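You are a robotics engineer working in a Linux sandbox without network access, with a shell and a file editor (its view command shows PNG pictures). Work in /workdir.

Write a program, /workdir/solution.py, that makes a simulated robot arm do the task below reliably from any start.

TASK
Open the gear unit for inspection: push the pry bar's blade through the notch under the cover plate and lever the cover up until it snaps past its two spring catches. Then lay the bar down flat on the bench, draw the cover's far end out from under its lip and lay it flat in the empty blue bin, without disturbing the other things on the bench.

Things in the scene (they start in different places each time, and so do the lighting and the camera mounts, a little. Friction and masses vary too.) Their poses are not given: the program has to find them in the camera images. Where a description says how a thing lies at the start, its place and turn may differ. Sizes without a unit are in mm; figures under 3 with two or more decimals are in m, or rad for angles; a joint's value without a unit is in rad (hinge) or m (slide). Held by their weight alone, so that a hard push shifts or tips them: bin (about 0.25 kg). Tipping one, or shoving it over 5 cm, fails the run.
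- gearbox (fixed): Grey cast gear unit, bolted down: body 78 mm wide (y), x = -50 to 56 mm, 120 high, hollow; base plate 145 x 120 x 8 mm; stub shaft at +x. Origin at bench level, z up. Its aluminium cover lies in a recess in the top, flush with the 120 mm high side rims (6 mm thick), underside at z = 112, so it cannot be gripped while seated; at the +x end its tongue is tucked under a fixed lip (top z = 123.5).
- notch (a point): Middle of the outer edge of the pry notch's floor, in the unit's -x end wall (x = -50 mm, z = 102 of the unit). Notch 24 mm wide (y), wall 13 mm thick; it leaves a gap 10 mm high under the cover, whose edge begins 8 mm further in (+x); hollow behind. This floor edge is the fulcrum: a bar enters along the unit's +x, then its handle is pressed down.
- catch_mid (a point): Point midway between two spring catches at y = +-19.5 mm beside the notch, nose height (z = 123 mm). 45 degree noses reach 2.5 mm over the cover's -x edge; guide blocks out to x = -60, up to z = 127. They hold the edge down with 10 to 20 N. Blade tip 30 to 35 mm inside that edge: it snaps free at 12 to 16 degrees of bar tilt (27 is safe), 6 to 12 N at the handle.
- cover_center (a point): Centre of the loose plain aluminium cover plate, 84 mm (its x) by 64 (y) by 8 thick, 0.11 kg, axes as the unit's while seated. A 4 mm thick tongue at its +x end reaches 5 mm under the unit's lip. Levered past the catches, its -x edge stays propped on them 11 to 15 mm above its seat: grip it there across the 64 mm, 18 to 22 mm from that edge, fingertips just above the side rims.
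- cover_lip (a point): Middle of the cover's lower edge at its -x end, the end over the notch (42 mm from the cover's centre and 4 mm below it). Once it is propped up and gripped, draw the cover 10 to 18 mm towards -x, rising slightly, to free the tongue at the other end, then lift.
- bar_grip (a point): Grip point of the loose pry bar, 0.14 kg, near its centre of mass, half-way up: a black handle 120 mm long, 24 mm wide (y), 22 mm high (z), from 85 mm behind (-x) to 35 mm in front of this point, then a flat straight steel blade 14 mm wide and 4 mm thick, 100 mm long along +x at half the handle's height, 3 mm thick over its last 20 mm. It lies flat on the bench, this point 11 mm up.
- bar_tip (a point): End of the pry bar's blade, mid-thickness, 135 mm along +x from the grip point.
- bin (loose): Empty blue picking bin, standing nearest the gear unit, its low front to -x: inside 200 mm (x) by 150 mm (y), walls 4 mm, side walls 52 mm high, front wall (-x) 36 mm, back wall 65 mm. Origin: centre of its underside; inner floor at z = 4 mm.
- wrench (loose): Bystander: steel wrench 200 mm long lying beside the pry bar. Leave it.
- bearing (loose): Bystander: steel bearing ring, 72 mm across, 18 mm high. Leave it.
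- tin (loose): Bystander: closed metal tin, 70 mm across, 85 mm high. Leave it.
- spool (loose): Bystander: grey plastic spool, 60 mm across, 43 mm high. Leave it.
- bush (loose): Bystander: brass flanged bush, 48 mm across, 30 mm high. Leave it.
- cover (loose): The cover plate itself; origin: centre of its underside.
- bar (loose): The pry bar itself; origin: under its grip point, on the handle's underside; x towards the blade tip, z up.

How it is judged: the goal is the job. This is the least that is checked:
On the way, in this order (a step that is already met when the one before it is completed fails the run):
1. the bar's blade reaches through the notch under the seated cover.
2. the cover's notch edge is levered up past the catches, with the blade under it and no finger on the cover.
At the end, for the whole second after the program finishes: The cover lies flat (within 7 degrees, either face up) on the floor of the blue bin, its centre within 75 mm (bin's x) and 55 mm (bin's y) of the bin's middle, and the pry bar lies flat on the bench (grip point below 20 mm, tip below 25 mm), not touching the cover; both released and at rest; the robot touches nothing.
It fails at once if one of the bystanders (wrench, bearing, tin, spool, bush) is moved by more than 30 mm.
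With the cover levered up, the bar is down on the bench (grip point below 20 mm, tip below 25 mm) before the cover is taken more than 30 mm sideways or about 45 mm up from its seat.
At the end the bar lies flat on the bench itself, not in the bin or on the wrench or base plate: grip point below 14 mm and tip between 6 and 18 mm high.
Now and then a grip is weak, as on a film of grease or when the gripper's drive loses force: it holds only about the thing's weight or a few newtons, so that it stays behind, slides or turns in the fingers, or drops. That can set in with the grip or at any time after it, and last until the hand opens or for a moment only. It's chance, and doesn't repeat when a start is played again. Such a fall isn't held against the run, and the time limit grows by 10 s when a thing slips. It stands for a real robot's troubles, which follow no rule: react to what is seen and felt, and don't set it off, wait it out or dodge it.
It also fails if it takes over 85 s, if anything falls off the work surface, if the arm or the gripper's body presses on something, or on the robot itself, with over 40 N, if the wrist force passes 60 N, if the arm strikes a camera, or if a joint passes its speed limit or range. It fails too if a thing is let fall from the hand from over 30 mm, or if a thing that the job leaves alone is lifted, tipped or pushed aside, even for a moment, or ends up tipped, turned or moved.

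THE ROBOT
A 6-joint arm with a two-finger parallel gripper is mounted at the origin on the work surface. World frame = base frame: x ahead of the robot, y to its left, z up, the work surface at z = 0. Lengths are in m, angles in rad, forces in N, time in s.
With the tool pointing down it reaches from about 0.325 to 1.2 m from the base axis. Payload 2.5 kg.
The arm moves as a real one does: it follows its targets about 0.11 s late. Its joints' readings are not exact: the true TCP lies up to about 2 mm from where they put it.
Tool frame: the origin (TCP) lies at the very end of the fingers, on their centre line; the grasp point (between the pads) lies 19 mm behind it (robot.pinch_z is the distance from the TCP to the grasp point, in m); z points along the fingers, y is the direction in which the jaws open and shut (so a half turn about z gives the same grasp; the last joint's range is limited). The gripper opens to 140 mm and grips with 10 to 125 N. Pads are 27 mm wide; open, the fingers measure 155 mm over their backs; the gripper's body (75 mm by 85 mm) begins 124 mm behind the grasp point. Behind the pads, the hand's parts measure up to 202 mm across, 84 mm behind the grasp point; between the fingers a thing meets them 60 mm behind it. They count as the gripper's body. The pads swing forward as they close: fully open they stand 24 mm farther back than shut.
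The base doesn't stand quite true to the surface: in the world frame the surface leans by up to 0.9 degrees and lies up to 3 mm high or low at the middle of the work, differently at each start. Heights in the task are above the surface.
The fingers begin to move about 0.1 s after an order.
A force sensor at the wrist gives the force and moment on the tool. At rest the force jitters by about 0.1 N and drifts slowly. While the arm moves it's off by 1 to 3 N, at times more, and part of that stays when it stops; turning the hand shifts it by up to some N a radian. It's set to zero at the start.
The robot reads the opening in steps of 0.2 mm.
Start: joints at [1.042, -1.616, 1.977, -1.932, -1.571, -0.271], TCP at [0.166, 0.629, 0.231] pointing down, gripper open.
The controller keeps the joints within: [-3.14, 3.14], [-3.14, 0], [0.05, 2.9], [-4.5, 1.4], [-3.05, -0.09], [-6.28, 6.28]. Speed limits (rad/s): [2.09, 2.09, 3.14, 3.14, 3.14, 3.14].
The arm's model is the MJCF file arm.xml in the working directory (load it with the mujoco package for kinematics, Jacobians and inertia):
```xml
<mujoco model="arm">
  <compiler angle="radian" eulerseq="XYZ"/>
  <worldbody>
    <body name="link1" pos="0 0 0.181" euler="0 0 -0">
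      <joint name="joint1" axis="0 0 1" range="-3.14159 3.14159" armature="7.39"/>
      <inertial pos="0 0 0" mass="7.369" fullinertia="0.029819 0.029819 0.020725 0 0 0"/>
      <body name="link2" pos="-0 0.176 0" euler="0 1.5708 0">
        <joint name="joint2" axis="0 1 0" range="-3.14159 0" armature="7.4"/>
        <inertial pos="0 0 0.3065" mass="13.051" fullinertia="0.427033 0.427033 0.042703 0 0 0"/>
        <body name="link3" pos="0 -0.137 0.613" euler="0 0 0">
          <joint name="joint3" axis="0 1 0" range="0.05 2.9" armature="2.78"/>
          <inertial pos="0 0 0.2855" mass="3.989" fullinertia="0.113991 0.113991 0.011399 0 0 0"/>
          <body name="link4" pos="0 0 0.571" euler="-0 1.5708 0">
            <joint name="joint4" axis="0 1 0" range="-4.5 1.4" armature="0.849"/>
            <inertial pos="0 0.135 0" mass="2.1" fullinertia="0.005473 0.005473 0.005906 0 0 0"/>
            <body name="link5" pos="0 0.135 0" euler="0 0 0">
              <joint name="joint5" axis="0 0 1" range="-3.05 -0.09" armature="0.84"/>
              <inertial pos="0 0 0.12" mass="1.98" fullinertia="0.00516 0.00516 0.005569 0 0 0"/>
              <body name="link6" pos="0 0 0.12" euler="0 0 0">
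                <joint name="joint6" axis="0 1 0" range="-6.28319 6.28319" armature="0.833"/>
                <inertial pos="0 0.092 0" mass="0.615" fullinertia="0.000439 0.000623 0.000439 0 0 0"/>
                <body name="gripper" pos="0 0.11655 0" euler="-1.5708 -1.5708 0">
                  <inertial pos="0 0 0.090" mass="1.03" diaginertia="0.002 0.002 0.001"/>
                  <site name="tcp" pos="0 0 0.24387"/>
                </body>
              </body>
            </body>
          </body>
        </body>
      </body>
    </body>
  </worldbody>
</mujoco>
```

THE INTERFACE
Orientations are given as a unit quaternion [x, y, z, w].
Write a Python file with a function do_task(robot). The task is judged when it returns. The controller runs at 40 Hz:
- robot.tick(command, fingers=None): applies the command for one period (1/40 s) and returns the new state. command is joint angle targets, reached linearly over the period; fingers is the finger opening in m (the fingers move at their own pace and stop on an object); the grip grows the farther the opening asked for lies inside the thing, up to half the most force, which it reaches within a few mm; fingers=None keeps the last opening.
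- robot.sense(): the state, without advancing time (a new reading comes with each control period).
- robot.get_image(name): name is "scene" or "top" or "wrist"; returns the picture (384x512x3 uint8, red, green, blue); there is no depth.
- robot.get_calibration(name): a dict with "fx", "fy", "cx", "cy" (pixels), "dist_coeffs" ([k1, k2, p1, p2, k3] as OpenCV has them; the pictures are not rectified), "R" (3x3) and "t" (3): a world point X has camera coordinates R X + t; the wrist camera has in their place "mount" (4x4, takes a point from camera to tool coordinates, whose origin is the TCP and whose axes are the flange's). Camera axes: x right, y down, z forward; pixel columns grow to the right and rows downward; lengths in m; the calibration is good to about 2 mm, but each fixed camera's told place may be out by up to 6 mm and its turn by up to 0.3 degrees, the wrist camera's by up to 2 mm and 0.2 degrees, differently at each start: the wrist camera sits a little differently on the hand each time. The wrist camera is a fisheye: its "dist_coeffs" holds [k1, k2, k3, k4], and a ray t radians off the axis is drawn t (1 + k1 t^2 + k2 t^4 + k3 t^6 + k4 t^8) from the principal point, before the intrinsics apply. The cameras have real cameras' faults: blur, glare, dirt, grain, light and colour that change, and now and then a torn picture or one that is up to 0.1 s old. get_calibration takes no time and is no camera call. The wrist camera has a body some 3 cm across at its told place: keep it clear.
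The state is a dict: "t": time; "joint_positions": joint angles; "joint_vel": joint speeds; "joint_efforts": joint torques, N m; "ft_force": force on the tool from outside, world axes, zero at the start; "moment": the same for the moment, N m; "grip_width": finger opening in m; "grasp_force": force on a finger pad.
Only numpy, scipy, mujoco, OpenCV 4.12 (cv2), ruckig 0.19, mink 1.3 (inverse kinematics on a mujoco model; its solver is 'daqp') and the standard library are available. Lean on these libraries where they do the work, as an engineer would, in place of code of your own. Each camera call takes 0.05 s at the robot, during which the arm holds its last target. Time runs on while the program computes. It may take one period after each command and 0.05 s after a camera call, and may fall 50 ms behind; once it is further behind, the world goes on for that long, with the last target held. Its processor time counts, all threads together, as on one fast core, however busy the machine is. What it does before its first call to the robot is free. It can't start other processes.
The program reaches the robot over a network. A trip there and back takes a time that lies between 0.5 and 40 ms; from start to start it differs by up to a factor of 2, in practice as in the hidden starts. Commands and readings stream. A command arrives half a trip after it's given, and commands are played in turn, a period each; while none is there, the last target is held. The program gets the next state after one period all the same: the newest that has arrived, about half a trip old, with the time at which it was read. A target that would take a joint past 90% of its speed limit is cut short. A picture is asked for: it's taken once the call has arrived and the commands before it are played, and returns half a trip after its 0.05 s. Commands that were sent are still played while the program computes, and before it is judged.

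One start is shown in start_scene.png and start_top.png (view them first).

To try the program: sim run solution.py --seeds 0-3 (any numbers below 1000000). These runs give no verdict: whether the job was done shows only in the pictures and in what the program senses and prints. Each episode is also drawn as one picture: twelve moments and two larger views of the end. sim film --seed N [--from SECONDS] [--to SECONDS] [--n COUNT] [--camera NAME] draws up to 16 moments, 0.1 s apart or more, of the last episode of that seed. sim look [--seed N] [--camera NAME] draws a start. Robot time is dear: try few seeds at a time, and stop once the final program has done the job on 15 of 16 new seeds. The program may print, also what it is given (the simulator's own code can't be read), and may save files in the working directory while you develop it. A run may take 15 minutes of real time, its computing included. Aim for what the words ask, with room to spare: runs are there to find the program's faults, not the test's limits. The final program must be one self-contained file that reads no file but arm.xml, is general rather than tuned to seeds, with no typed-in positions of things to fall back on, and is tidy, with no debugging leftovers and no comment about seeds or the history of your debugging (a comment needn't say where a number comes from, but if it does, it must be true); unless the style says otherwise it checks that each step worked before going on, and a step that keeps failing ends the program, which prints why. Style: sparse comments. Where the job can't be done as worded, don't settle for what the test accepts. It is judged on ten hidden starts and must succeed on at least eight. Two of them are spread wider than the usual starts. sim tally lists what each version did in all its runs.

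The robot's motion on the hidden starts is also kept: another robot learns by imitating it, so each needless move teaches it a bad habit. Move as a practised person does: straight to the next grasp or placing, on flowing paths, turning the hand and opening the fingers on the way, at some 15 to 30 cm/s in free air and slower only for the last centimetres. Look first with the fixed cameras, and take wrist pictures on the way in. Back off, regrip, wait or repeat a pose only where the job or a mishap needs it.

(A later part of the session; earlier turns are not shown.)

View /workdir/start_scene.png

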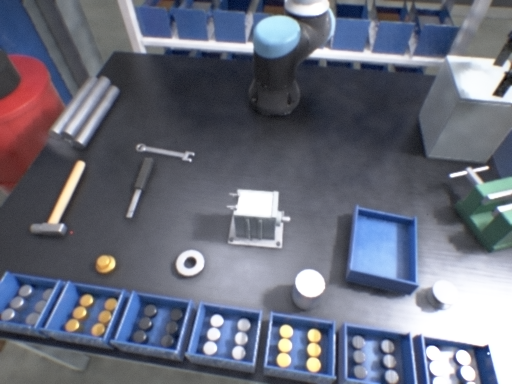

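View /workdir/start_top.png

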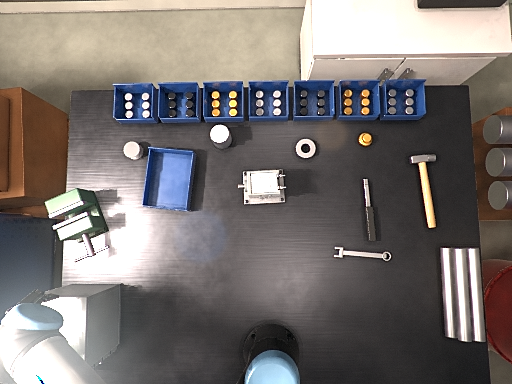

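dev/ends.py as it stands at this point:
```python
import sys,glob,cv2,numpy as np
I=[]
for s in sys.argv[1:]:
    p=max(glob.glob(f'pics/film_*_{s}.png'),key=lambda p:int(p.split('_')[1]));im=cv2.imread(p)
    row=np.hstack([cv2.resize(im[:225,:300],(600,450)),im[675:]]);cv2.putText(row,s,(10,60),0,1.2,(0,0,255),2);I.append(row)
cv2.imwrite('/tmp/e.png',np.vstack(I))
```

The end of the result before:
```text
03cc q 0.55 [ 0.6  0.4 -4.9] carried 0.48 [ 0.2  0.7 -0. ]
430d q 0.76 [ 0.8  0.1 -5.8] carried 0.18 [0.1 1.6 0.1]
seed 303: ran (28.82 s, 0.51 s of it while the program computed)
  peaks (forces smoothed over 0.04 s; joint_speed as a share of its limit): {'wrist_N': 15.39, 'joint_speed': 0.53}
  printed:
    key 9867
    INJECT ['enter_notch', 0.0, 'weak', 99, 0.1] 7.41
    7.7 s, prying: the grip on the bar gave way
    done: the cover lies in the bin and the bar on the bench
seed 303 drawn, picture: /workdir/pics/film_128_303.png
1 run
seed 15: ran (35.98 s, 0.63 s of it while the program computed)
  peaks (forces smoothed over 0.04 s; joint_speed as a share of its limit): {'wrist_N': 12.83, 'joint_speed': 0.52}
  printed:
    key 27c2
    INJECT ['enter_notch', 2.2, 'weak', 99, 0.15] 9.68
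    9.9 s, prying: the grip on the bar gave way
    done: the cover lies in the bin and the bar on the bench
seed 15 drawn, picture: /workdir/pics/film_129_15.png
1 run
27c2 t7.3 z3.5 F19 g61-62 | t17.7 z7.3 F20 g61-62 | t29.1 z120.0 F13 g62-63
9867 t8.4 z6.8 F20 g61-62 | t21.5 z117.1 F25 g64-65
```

```bash
cd /workdir && echo '{}' > dev/faults.json && sed -n '/def pick_bar/,/def enter_notch/p' solution.py | tail -42; sed -n '/def take_cover/,$p' solution.py; grep -niE "seed|dbg|debug|open\(|pickle" solution.py; md5sum solution.py; sim run solution.py --seeds 500-503 && python dev/ends.py 500 501 502 503
```

View /tmp/e.png

```text
            options = []
            for place in self.lodged_bars(self.unit):
                T = fit(view, CARRIED_BAR, place, (3, 5, 3), spread(3, 3, 0.5, 3, 0.3, 0.1))
                shown = evidence(view, CARRIED_BAR, T)
                options.append(((2 * shown["neck"] + shown["blade"] + shown["handle"]) / 4, T))
            return best(options)

        quality, bar = arm.look(lodged if self.blade_in else lying, 0.45)
        if quality < 0.38:
            if from_afar:
                self.false_bars.append(guess)
            self.bar = None
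            raise Mishap("the bar is not where it was thought to be")
        if not from_afar and guess is self.home and apart(bar, guess) < 0.005:
            bar, careful = guess, False

        grasp = self.grasp_on(bar)
        height = (inv(grasp) @ arm.target)[2, 3]
        legs = [Leg(grasp @ local(z=30))] if height > 0.035 else []
        if careful:
            # The pads swing down as they close, so feel for the bench a little below the grasp.
            legs += [Leg(grasp @ local(z=4), NEAR), Leg(grasp @ local(z=-2), CREEP)]
        if arm.move(*legs, Leg(grasp, FEEL if careful else NEAR), touch=lambda: np.linalg.norm(arm.push()) > 8):
            arm.move(Leg(arm.target @ local(z=3), NEAR))
            bar = bar @ local(z=(inv(grasp) @ arm.target)[2, 3] / MM)
        self.bar = bar
        if self.blade_in:
            self.notch = self.unit
        else:
            self.home = bar
        arm.grip(HANDLE)
        hand = arm.hand()
        expected = hand @ frame(pose_of(inv(hand) @ bar) * [1, 0, 1, 0, 1, 0])
        seen = fit(arm.wrist_view(False), BAR, expected, (2, 3, 1), spread(2, 2, 1.5, 1, 0.4, 0.1))
        if self.bar_lost():
            self.bar = None
            raise Mishap("the fingers missed the bar")
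        if self.bar_weak():
            raise Mishap("no firm grip on the bar")
        self.held = inv(hand) @ seen

    def enter_notch(self):
    def take_cover(self, cover):
        """Grip the cover across its width and return its frame in the hand."""
        arm = self.arm
        if (inv(self.unit) @ cover)[0, 0] < 0:
            cover = cover @ local(yaw=180)
        on_unit = cover[2, 3] > 0.08
        tips = (self.unit @ local(-22, 0, 123.2 - self.empty_grips))[2, 3] if on_unit else cover[2, 3] - 8 * MM
        guided = self.in_recess(cover) and not self.cover_lifted
        opening = COVER_OPENING if guided else WIDE_OPENING
        grasps = [at_height(level(cover @ local(x=x)), tips) for x in (-22, 0, 22)]
        grasp = next((T for T in grasps if self.in_recess(cover) or self.hand_fits(T)), None)
        if grasp is None:
            raise Failure("the cover lies where the fingers cannot get at it")
        grasp = grasp @ local(z=-set_back(COVER_WIDTH))
        astride = arm.opening == opening and apart(arm.target, grasp) < (0.02 if guided else 0.006)
        legs = [] if astride else [Leg(at_height(grasp, 0.16), opening=opening)]
        if guided:
            legs.append(Leg(grasp, NEAR))
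        else:
            feel_from, feel_to = (6, 0) if on_unit else (16, -6)
            legs += [Leg(grasp @ local(z=feel_from), NEAR), Leg(grasp @ local(z=feel_to), CREEP)]
        if arm.move(*legs, touch=lambda: arm.push()[2] > 6):
            arm.move(Leg(arm.target @ local(z=set_back(opening) - set_back(COVER_WIDTH) + 1.2), NEAR))
            arm.wait(4)
        for _ in range(3):
            arm.grip(COVER_WIDTH, gently=not guided)
            if arm.holds_firmly(COVER_WIDTH):
                return inv(arm.target) @ cover
            empty = self.cover_lost()
            arm.release(opening)
            if empty:
                self.empty_grips += self.in_recess(cover)
                break
        raise Mishap("no firm grip on the cover")

    def place_cover(self, held):
        """Free the tongue, carry the cover over and set it down far end first."""
        arm = self.arm
        cover, far_end = arm.target @ held, local(42)
        tongue = cover @ far_end
        spot = frame([*self.bin[:2, 3], self.unit[2, 3] + 4 * MM, pose_of(cover)[3]])

        def over_spot(height, x=0):
            return spot @ local(42 + x, 0, height, 5)

        legs = []
        if self.in_recess(cover):
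            # The near edge is raised off the catches first, or it would drag them along.
            draw = np.clip(14 + (inv(self.unit) @ cover)[0, 3] / MM, 4, 14)
            legs = [Leg(tongue @ local(-1, 0, 0, 3), 0.04, turn_rate=0.25),
                    Leg(tongue @ local(-draw, 0, 0.5, 3.5), 0.05)]
        freed = legs[-1].goal if legs else tongue
        legs += [Leg(at_height(freed, 0.16)), Leg(over_spot(125)), Leg(over_spot(75))]

        def lifted():
            return (arm.hand() @ held @ far_end)[2, 3] - tongue[2, 3]

        def giving_way():
            return not arm.holds_firmly(COVER_WIDTH) and apart(arm.hand() @ held, cover) < 0.03

        end = arm.move(*legs, carried=held @ far_end, abort=lambda: giving_way() or self.cover_lost(),
                       touch=lambda: giving_way() and lifted() < 0.008 or np.linalg.norm(arm.push()) > 25)
        if end:
            if not self.cover_lost() and apart(arm.target @ held, cover) > 0.12:
                raise Failure("the cover struck something on its way")
            self.cover_lifted |= lifted() > 0.005
            if not self.cover_lost() and lifted() > 0.005:
                arm.move(Leg(at_height(freed, freed[2, 3] + lifted())), Leg(freed @ local(z=4), 0.05), Leg(freed, FEEL),
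                         carried=held @ far_end, touch=lambda: arm.push()[2] > 6, abort=self.cover_lost)
            arm.release(WIDE_OPENING if self.cover_lifted else COVER_OPENING)
            arm.wait(6)
            raise Mishap("the cover slipped or stuck")

        def in_hand(view):
            T = align(view.in_red(), COVER, arm.hand() @ held, (8, 3, 1))
            shown = evidence(view, COVER, refine([view], COVER, T, T, spread(2, 2, 1.5, 1, 1.5, 1)))
            return [min(shown["left"], shown["right"], shown["far"])]

        def height():
            return (arm.hand() @ held @ far_end)[2, 3] - spot[2, 3]

        legs = [Leg(over_spot(7), 0.2)]
        if arm.look(in_hand, 0.3, settle=False)[0] < 0.3:
            # A cover that has swung down is trailed along the floor so that it folds flat.
            legs = [Leg(over_spot(75, 45), NEAR), Leg(over_spot(7), 0.04)]
        arm.move(*legs, Leg(over_spot(-7), 0.013), carried=held @ far_end, abort=self.cover_lost,
                 touch=lambda: arm.push(30)[2] > (2.5 if height() < 0.008 else 14))
        arm.release(WIDE_OPENING)
        arm.move(Leg(at_height(level(arm.target), 0.11)))

        def lying(view):
            T = fit(view.in_red(), COVER, spot, (14, 10, 8), spread(15, 15, 3, 10, 1.5, 1.5))
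            return cover_score(view, T), T

        quality, cover = arm.look(lying, 0.35)
        if quality < 0.3 or not self.in_bin(cover):
            raise Mishap("the cover does not lie flat where it was put")


def do_task(robot):
    try:
        Job(robot).run()
        print("done: the cover lies in the bin and the bar on the bench")
    except Failure as failure:
        print(f"stopped: {failure}")
65a201abe9e56f3f80fa007d78a03c00  solution.py
seed 500: ran (27.59 s, 0.47 s of it while the program computed)
  peaks (forces smoothed over 0.04 s; joint_speed as a share of its limit): {'wrist_N': 15.75, 'joint_speed': 0.64}
  printed:
    done: the cover lies in the bin and the bar on the bench
seed 501: ran (27.73 s, 0.5 s of it while the program computed)
  peaks (forces smoothed over 0.04 s; joint_speed as a share of its limit): {'wrist_N': 12.75, 'joint_speed': 0.54}
  printed:
    done: the cover lies in the bin and the bar on the bench
seed 502: ran (26.16 s, 0.38 s of it while the program computed)
  peaks (forces smoothed over 0.04 s; joint_speed as a share of its limit): {'wrist_N': 15.8, 'joint_speed': 0.62}
  printed:
    done: the cover lies in the bin and the bar on the bench
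seed 503: ran (27.03 s, 0.54 s of it while the program computed)
  peaks (forces smoothed over 0.04 s; joint_speed as a share of its limit): {'wrist_N': 14.51, 'joint_speed': 0.35}
  printed:
    done: the cover lies in the bin and the bar on the bench
seed 500 drawn, picture: /workdir/pics/film_133_500.png
seed 501 drawn, picture: /workdir/pics/film_133_501.png
seed 502 drawn, picture: /workdir/pics/film_133_502.png
seed 503 drawn, picture: /workdir/pics/film_133_503.png
4 run
```

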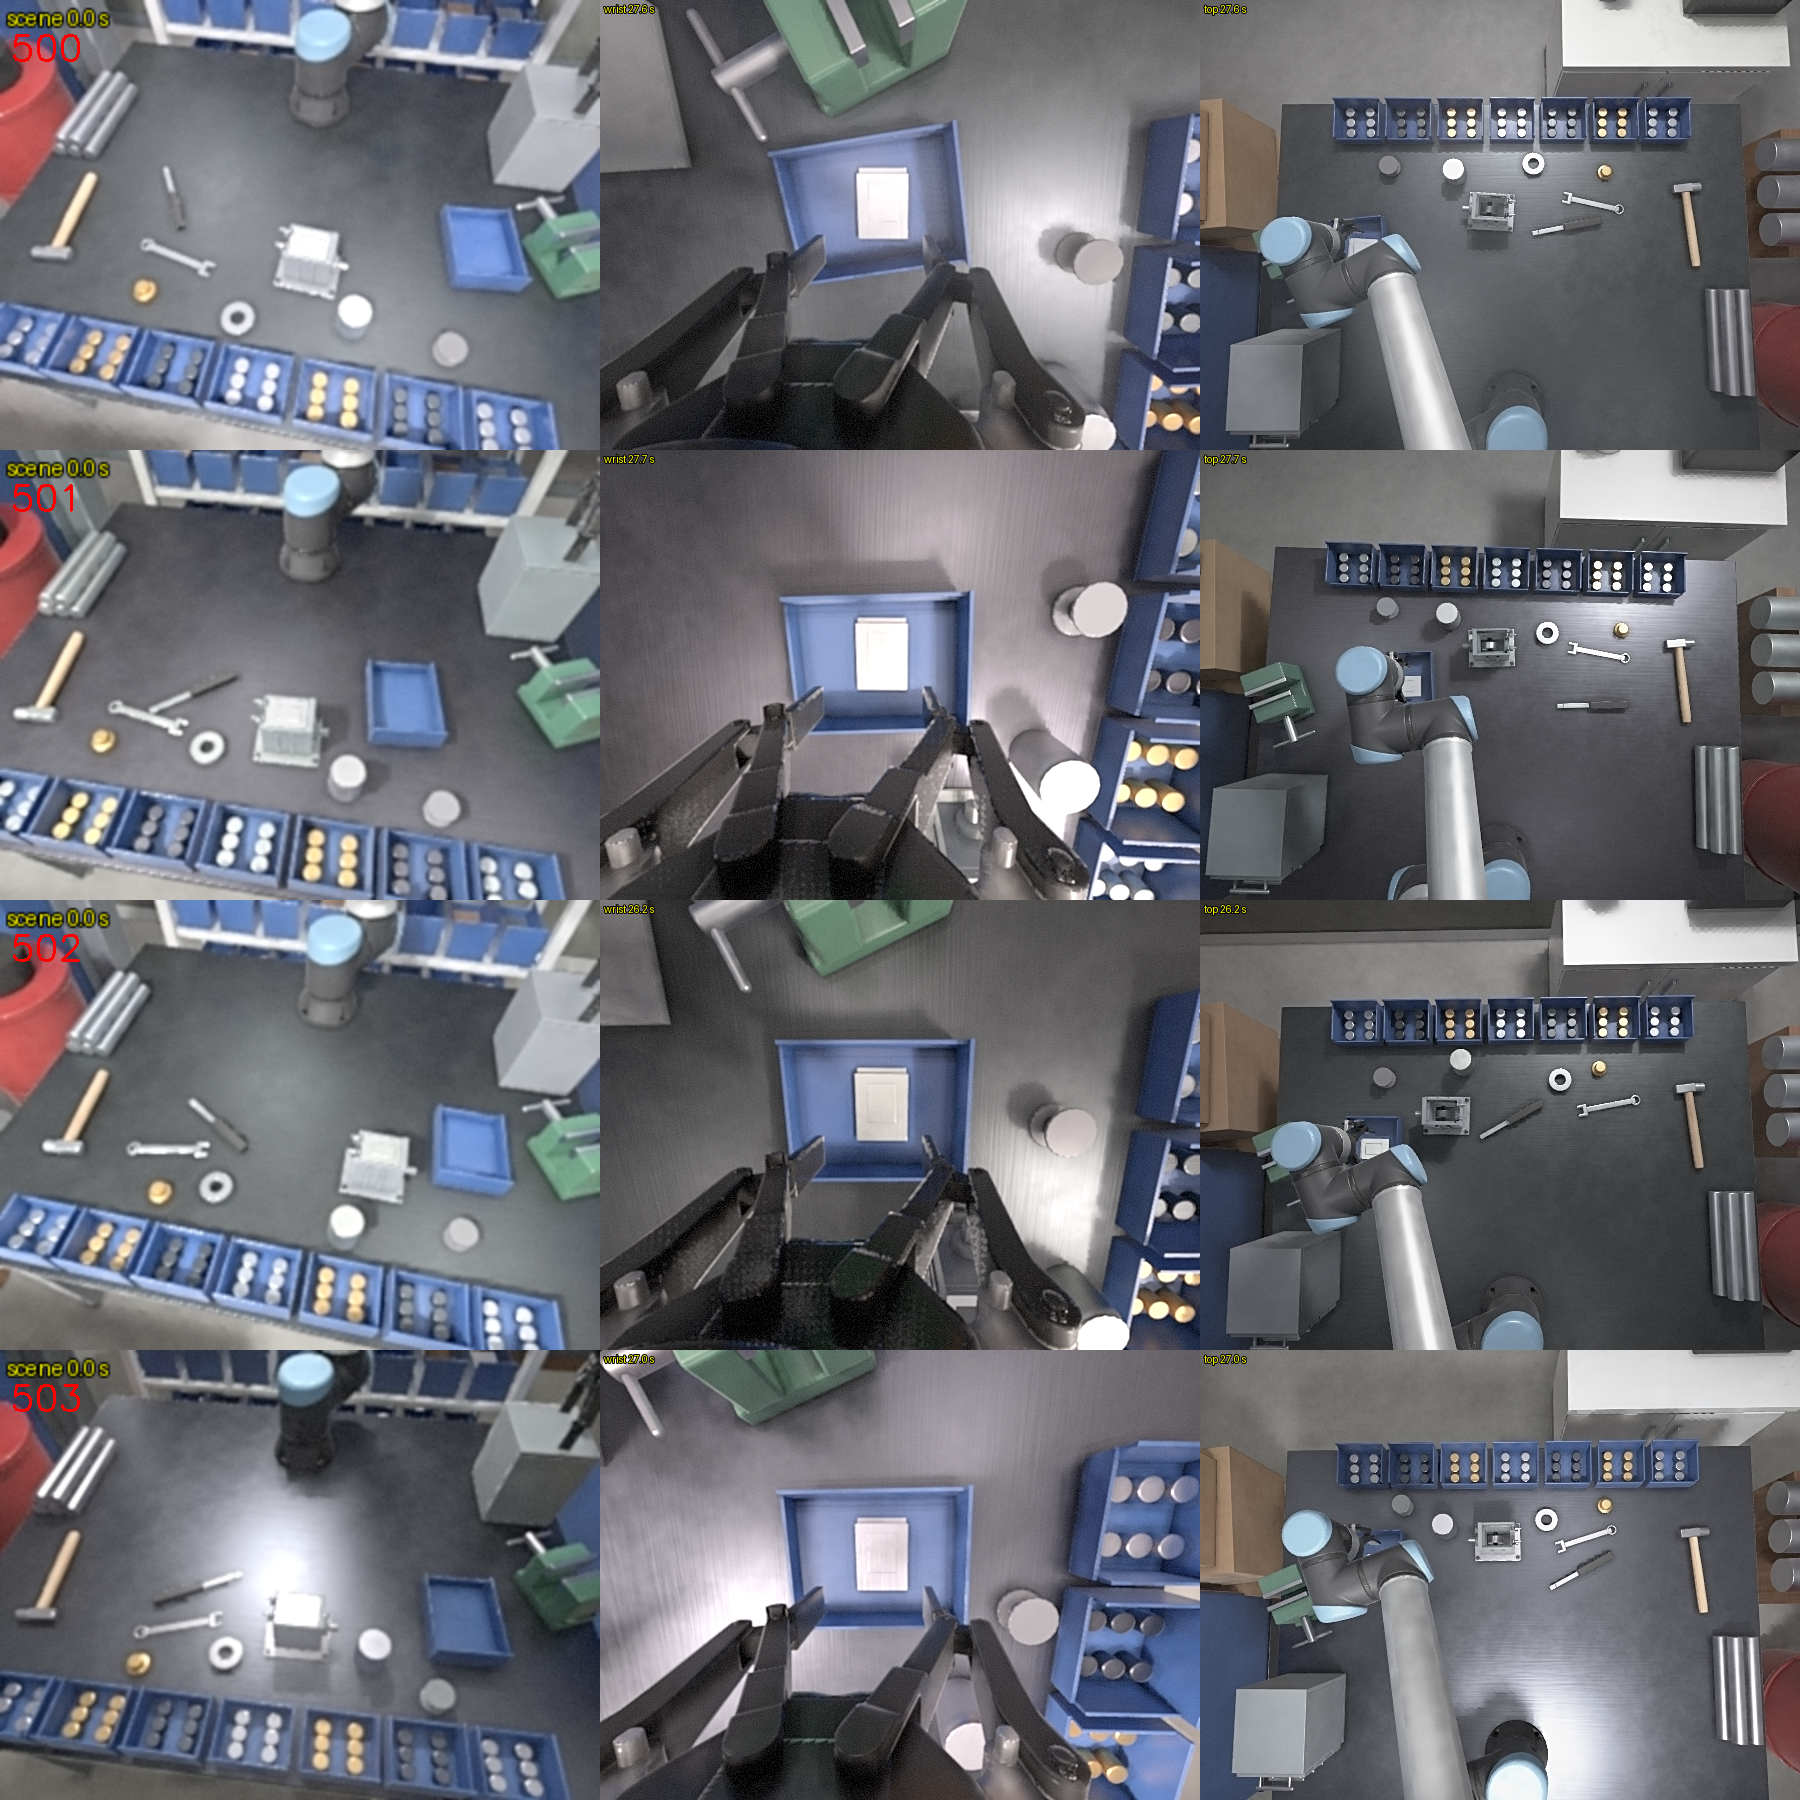

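```bash
cd /workdir && sim run solution.py --seeds 504-507 && python dev/ends.py 504 505 506 507
```

View /tmp/e.png

```text
seed 504: ran (26.72 s, 0.49 s of it while the program computed)
  peaks (forces smoothed over 0.04 s; joint_speed as a share of its limit): {'wrist_N': 11.54, 'joint_speed': 0.45}
  printed:
    done: the cover lies in the bin and the bar on the bench
seed 505: ran (26.52 s, 0.4 s of it while the program computed)
  peaks (forces smoothed over 0.04 s; joint_speed as a share of its limit): {'wrist_N': 25.22, 'joint_speed': 0.58}
  printed:
    done: the cover lies in the bin and the bar on the bench
seed 506: ran (26.81 s, 0.27 s of it while the program computed)
  peaks (forces smoothed over 0.04 s; joint_speed as a share of its limit): {'wrist_N': 10.56, 'joint_speed': 0.58}
  printed:
    done: the cover lies in the bin and the bar on the bench
seed 507: ran (28.61 s, 0.57 s of it while the program computed)
  peaks (forces smoothed over 0.04 s; joint_speed as a share of its limit): {'wrist_N': 13.84, 'joint_speed': 0.55}
  printed:
    7.8 s, prying: the grip on the bar gave way
    done: the cover lies in the bin and the bar on the bench
seed 504 drawn, picture: /workdir/pics/film_137_504.png
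seed 505 drawn, picture: /workdir/pics/film_137_505.png
seed 506 drawn, picture: /workdir/pics/film_137_506.png
seed 507 drawn, picture: /workdir/pics/film_137_507.png
4 run
```

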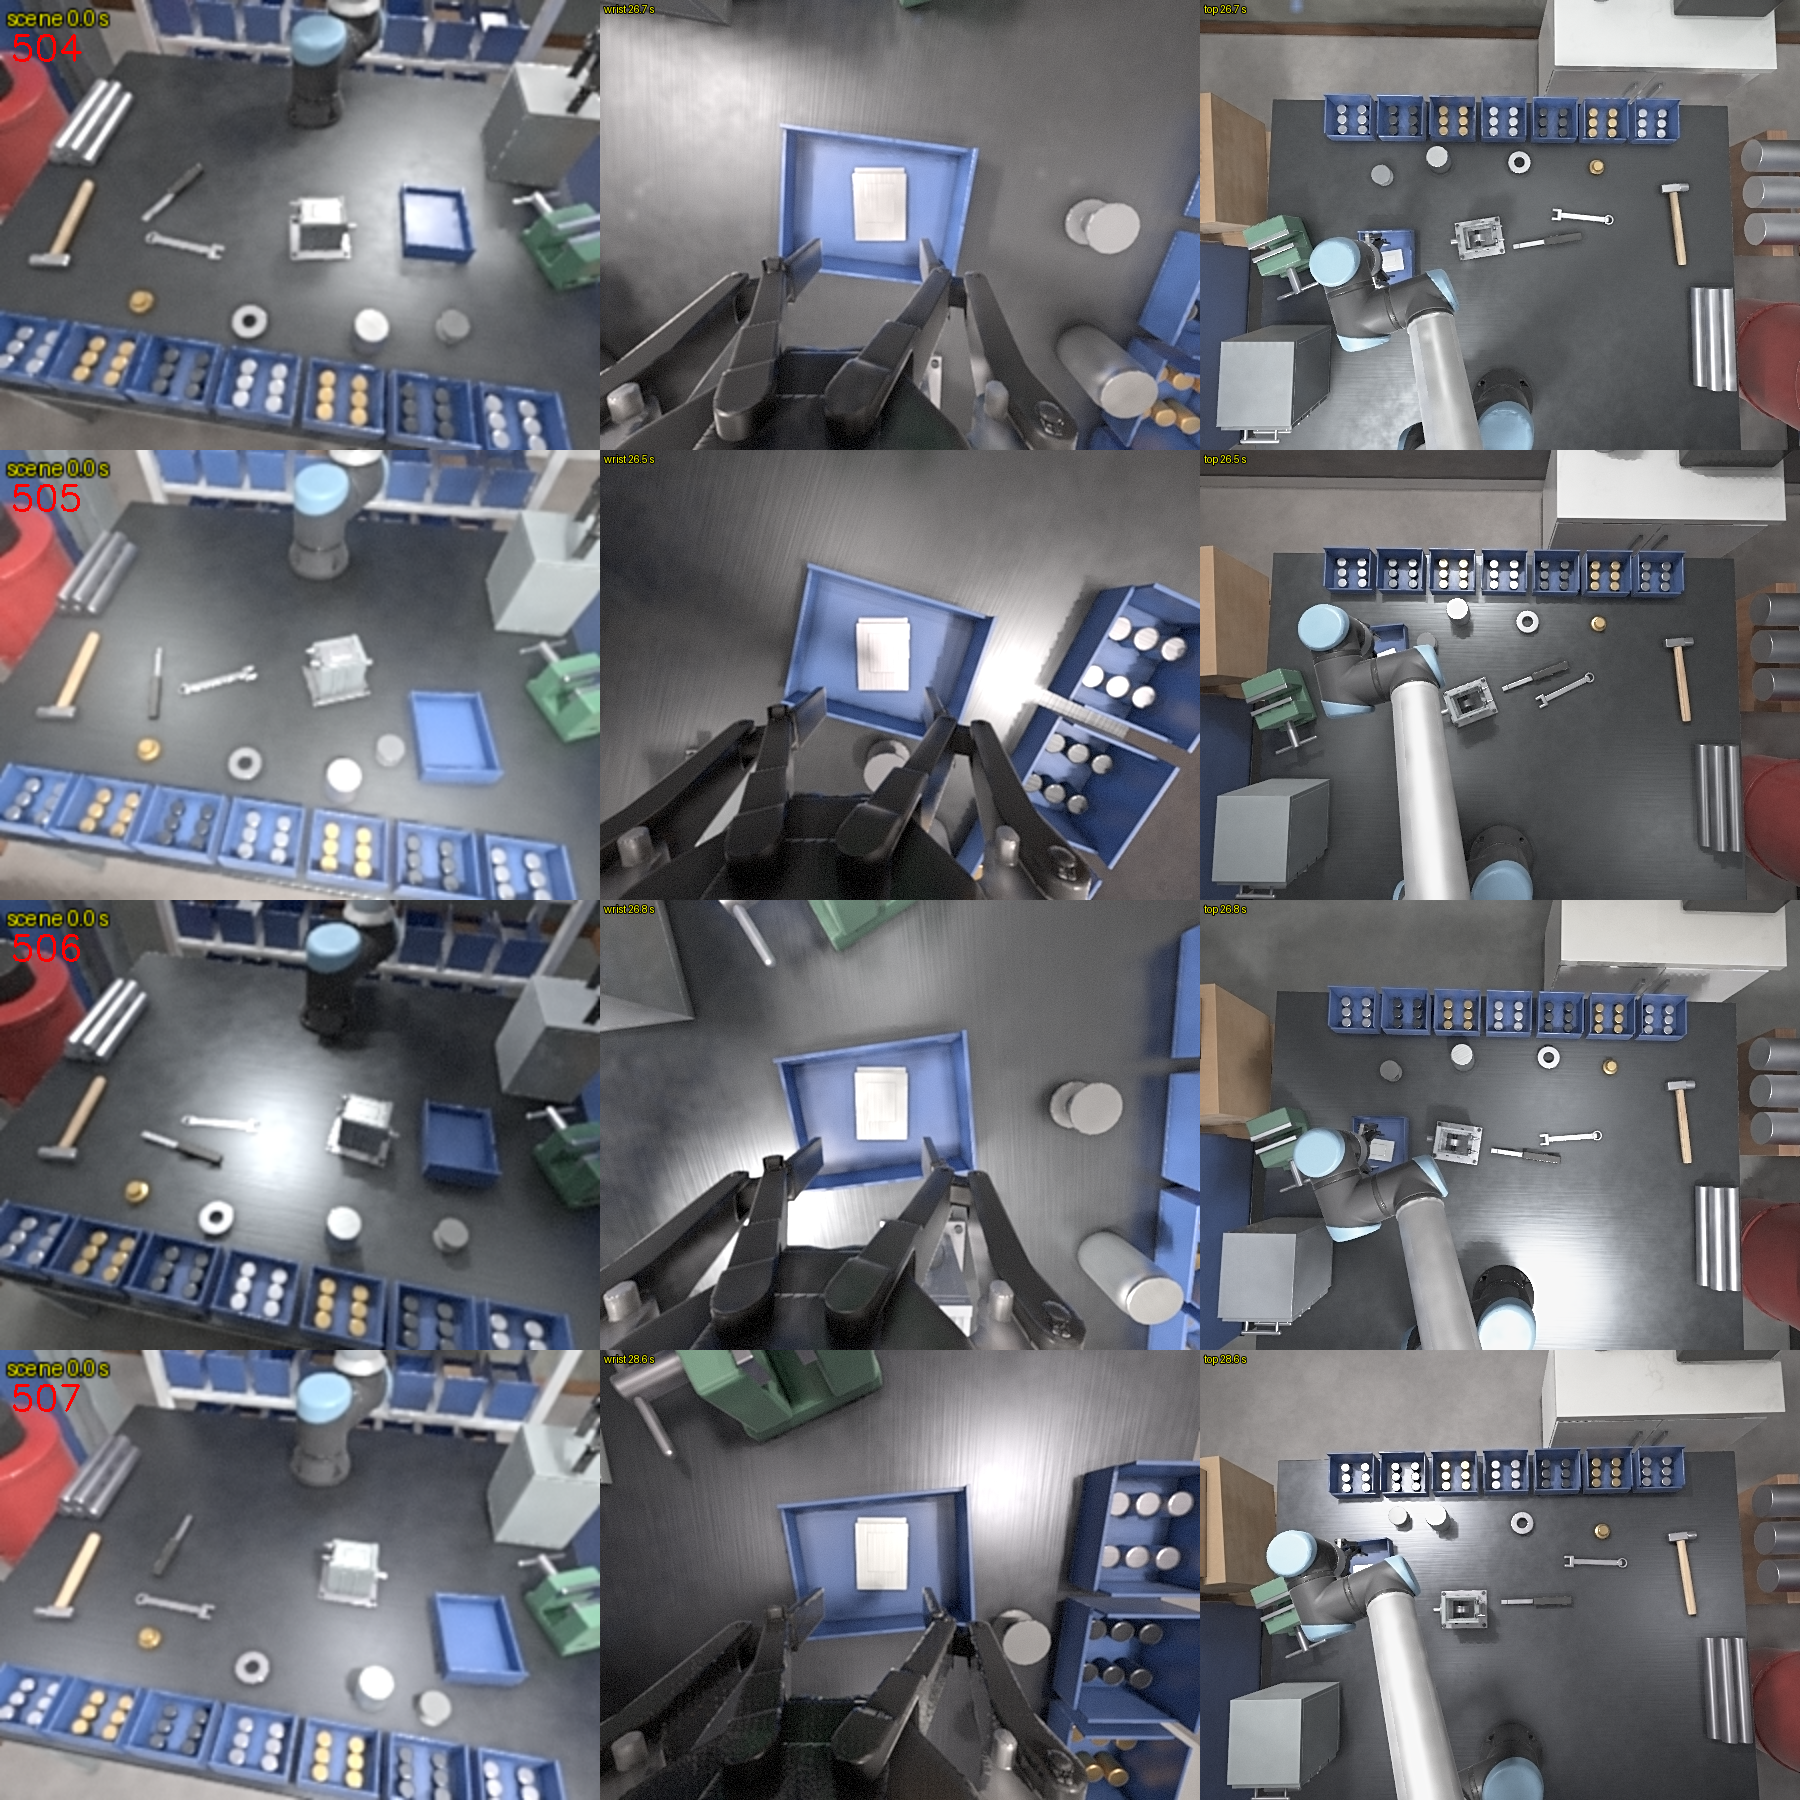

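```bash
cd /workdir && sim run solution.py --seeds 508-511 && python dev/ends.py 508 509 510 511
```

View /tmp/e.png

```text
seed 508: ran (27.02 s, 0.51 s of it while the program computed)
  peaks (forces smoothed over 0.04 s; joint_speed as a share of its limit): {'wrist_N': 14.49, 'joint_speed': 0.52}
  printed:
    done: the cover lies in the bin and the bar on the bench
seed 509: ran (26.63 s, 0.6 s of it while the program computed)
  peaks (forces smoothed over 0.04 s; joint_speed as a share of its limit): {'wrist_N': 9.62, 'joint_speed': 0.58}
  printed:
    done: the cover lies in the bin and the bar on the bench
seed 510: ran (37.24 s, 0.7 s of it while the program computed)
  peaks (forces smoothed over 0.04 s; joint_speed as a share of its limit): {'wrist_N': 14.52, 'joint_speed': 0.37}
  printed:
    7.4 s, prying: the grip on the bar gave way
    12.3 s, prying: the grip on the bar gave way
    done: the cover lies in the bin and the bar on the bench
seed 511: ran (27.34 s, 0.5 s of it while the program computed)
  peaks (forces smoothed over 0.04 s; joint_speed as a share of its limit): {'wrist_N': 9.4, 'joint_speed': 0.37}
  printed:
    done: the cover lies in the bin and the bar on the bench
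seed 508 drawn, picture: /workdir/pics/film_141_508.png
seed 509 drawn, picture: /workdir/pics/film_141_509.png
seed 510 drawn, picture: /workdir/pics/film_141_510.png
seed 511 drawn, picture: /workdir/pics/film_141_511.png
4 run
```

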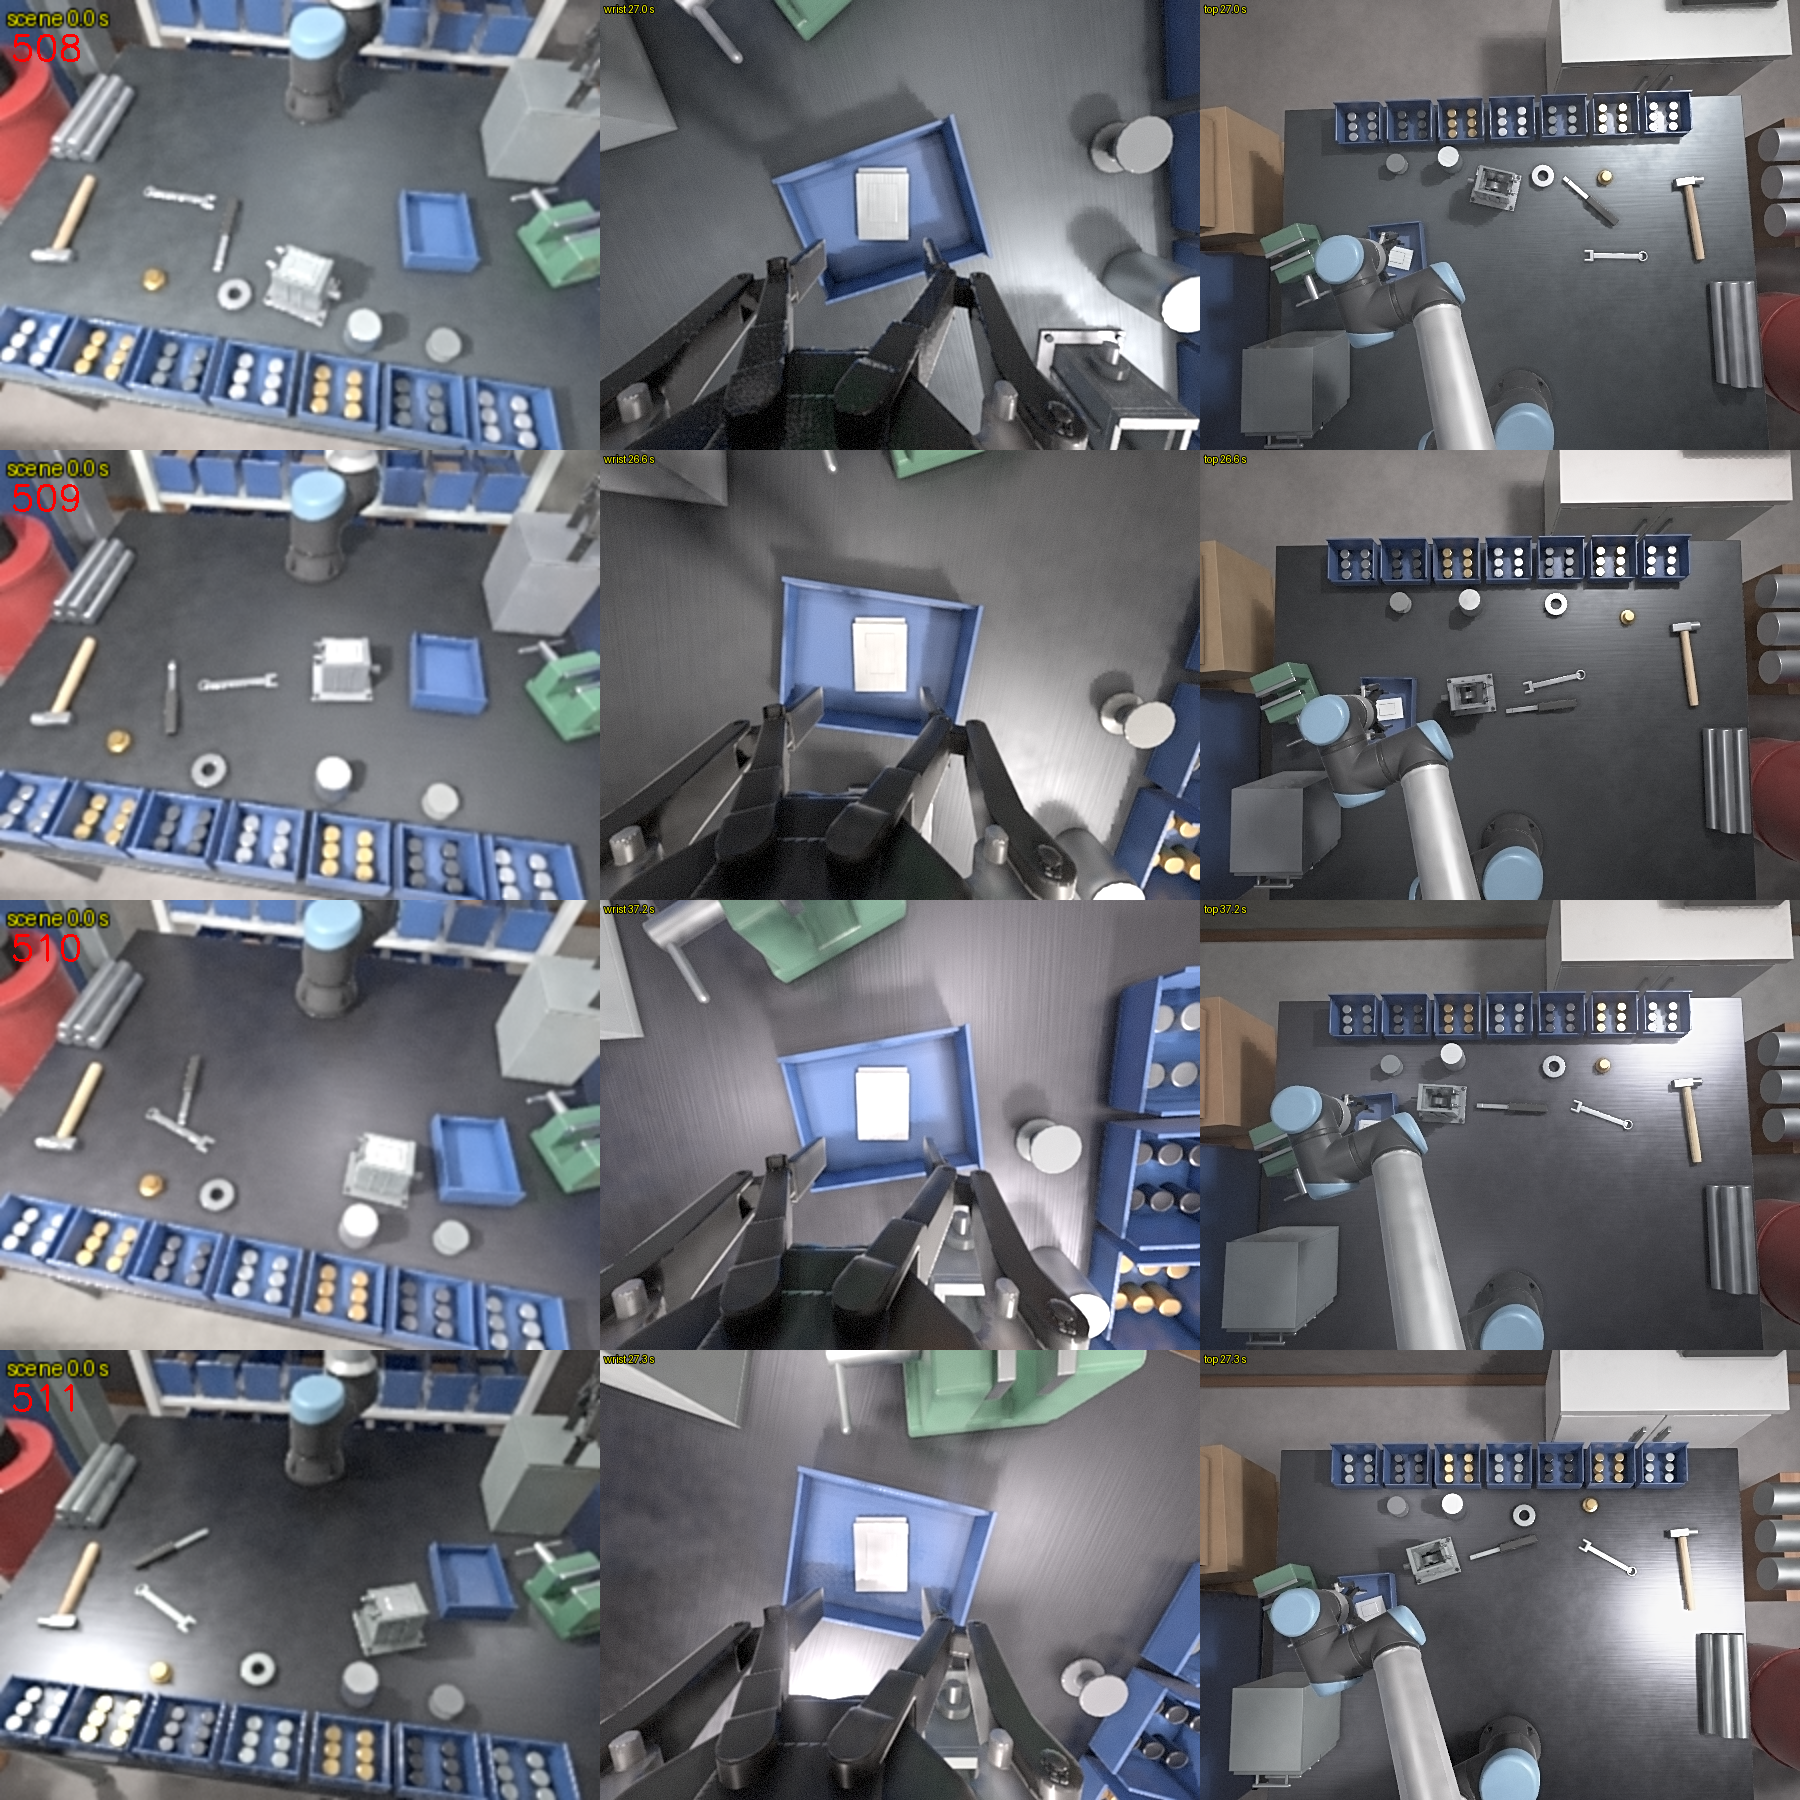

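```bash
cd /workdir && sim run solution.py --seeds 512-515 && python dev/ends.py 512 513 514 515; md5sum solution.py; sim tally
```

View /tmp/e.png

```text
seed 512: ran (28.67 s, 0.42 s of it while the program computed)
  peaks (forces smoothed over 0.04 s; joint_speed as a share of its limit): {'wrist_N': 26.2, 'joint_speed': 0.54}
  printed:
    7.4 s, prying: the grip on the bar gave way
    done: the cover lies in the bin and the bar on the bench
seed 513: ran (27.56 s, 0.46 s of it while the program computed)
  peaks (forces smoothed over 0.04 s; joint_speed as a share of its limit): {'wrist_N': 9.88, 'joint_speed': 0.56}
  printed:
    done: the cover lies in the bin and the bar on the bench
seed 514: ran (26.73 s, 0.43 s of it while the program computed)
  peaks (forces smoothed over 0.04 s; joint_speed as a share of its limit): {'wrist_N': 13.93, 'joint_speed': 0.58}
  printed:
    done: the cover lies in the bin and the bar on the bench
seed 515: ran (26.69 s, 0.43 s of it while the program computed)
  peaks (forces smoothed over 0.04 s; joint_speed as a share of its limit): {'wrist_N': 14.55, 'joint_speed': 0.5}
  printed:
    done: the cover lies in the bin and the bar on the bench
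seed 512 drawn, picture: /workdir/pics/film_145_512.png
seed 513 drawn, picture: /workdir/pics/film_145_513.png
seed 514 drawn, picture: /workdir/pics/film_145_514.png
seed 515 drawn, picture: /workdir/pics/film_145_515.png
4 run
65a201abe9e56f3f80fa007d78a03c00  solution.py
versions 1-1: 1 runs
version 2, dev/expl.py: 1 runs, on seeds 0; peak wrist force 52 N, highest fall 0 mm, largest shift of a thing to be left alone 0 mm
version 3, dev/grab.py: 55 runs, on seeds 1-23,106,200-230; peak wrist force 0 N, highest fall 0 mm, largest shift of a thing to be left alone 0 mm
version 4, dev/rec.py: 8 runs, on seeds 0,2-7; peak wrist force 62 N, highest fall 3 mm, largest shift of a thing to be left alone 3 mm
version 5, dev/rec.py: 4 runs, on seeds 0-3; peak wrist force 61 N, highest fall 1 mm, largest shift of a thing to be left alone 0 mm
version 6, dev/rec.py: 37 runs, on seeds 8-15,203,303; peak wrist force 61 N, highest fall 128 mm, largest shift of a thing to be left alone 1 mm
version 7, solution.py: 8 runs, on seeds 100-107; peak wrist force 65 N, highest fall 1 mm, largest shift of a thing to be left alone 0 mm
version 8, solution.py: 4 runs, on seeds 106,203,211,219; peak wrist force 62 N, highest fall 3 mm, largest shift of a thing to be left alone 6 mm
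version 9, dev/rec_short.py: 1 runs, on seeds 203; peak wrist force 62 N, highest fall 0 mm, largest shift of a thing to be left alone 4 mm
version 10, solution.py: 4 runs, on seeds 300-303; peak wrist force 15 N, highest fall 2 mm, largest shift of a thing to be left alone 0 mm
version 11, dev/rec_short.py: 1 runs, on seeds 303; peak wrist force 10 N, highest fall 0 mm, largest shift of a thing to be left alone 0 mm
version 12, solution.py: 5 runs, on seeds 303,400-403; peak wrist force 61 N, highest fall 2 mm, largest shift of a thing to be left alone 0 mm
version 13, solution.py as it stands: 16 runs, on seeds 500-515; peak wrist force 26 N, highest fall 2 mm, largest shift of a thing to be left alone 0 mm
```

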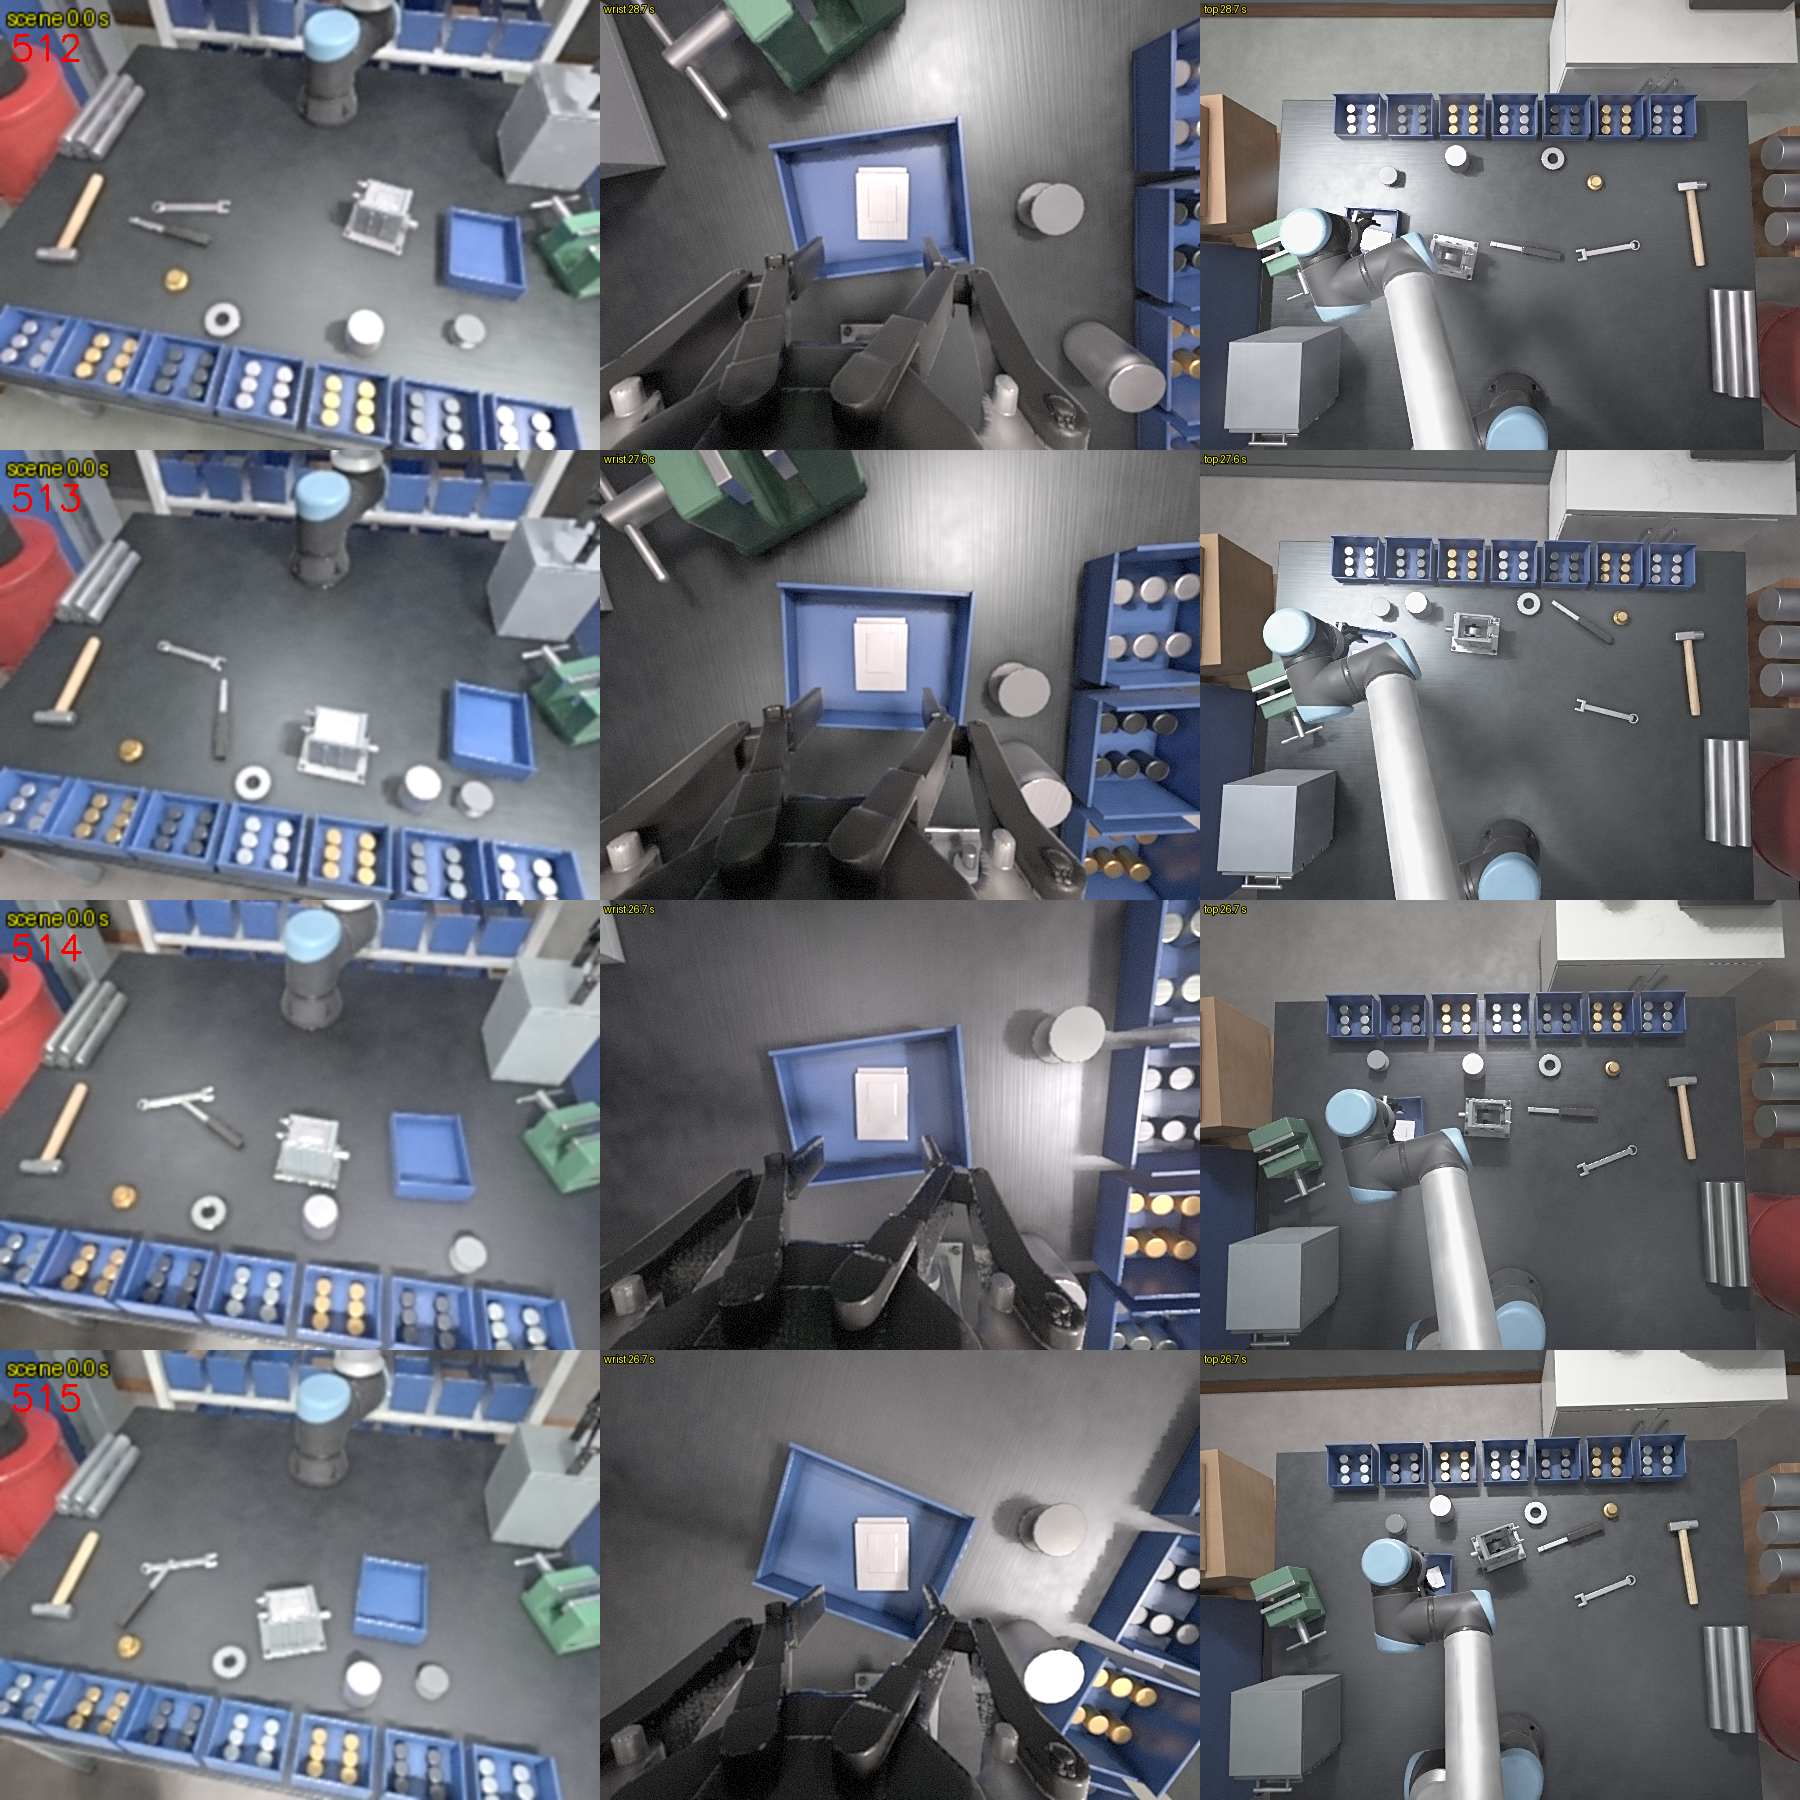

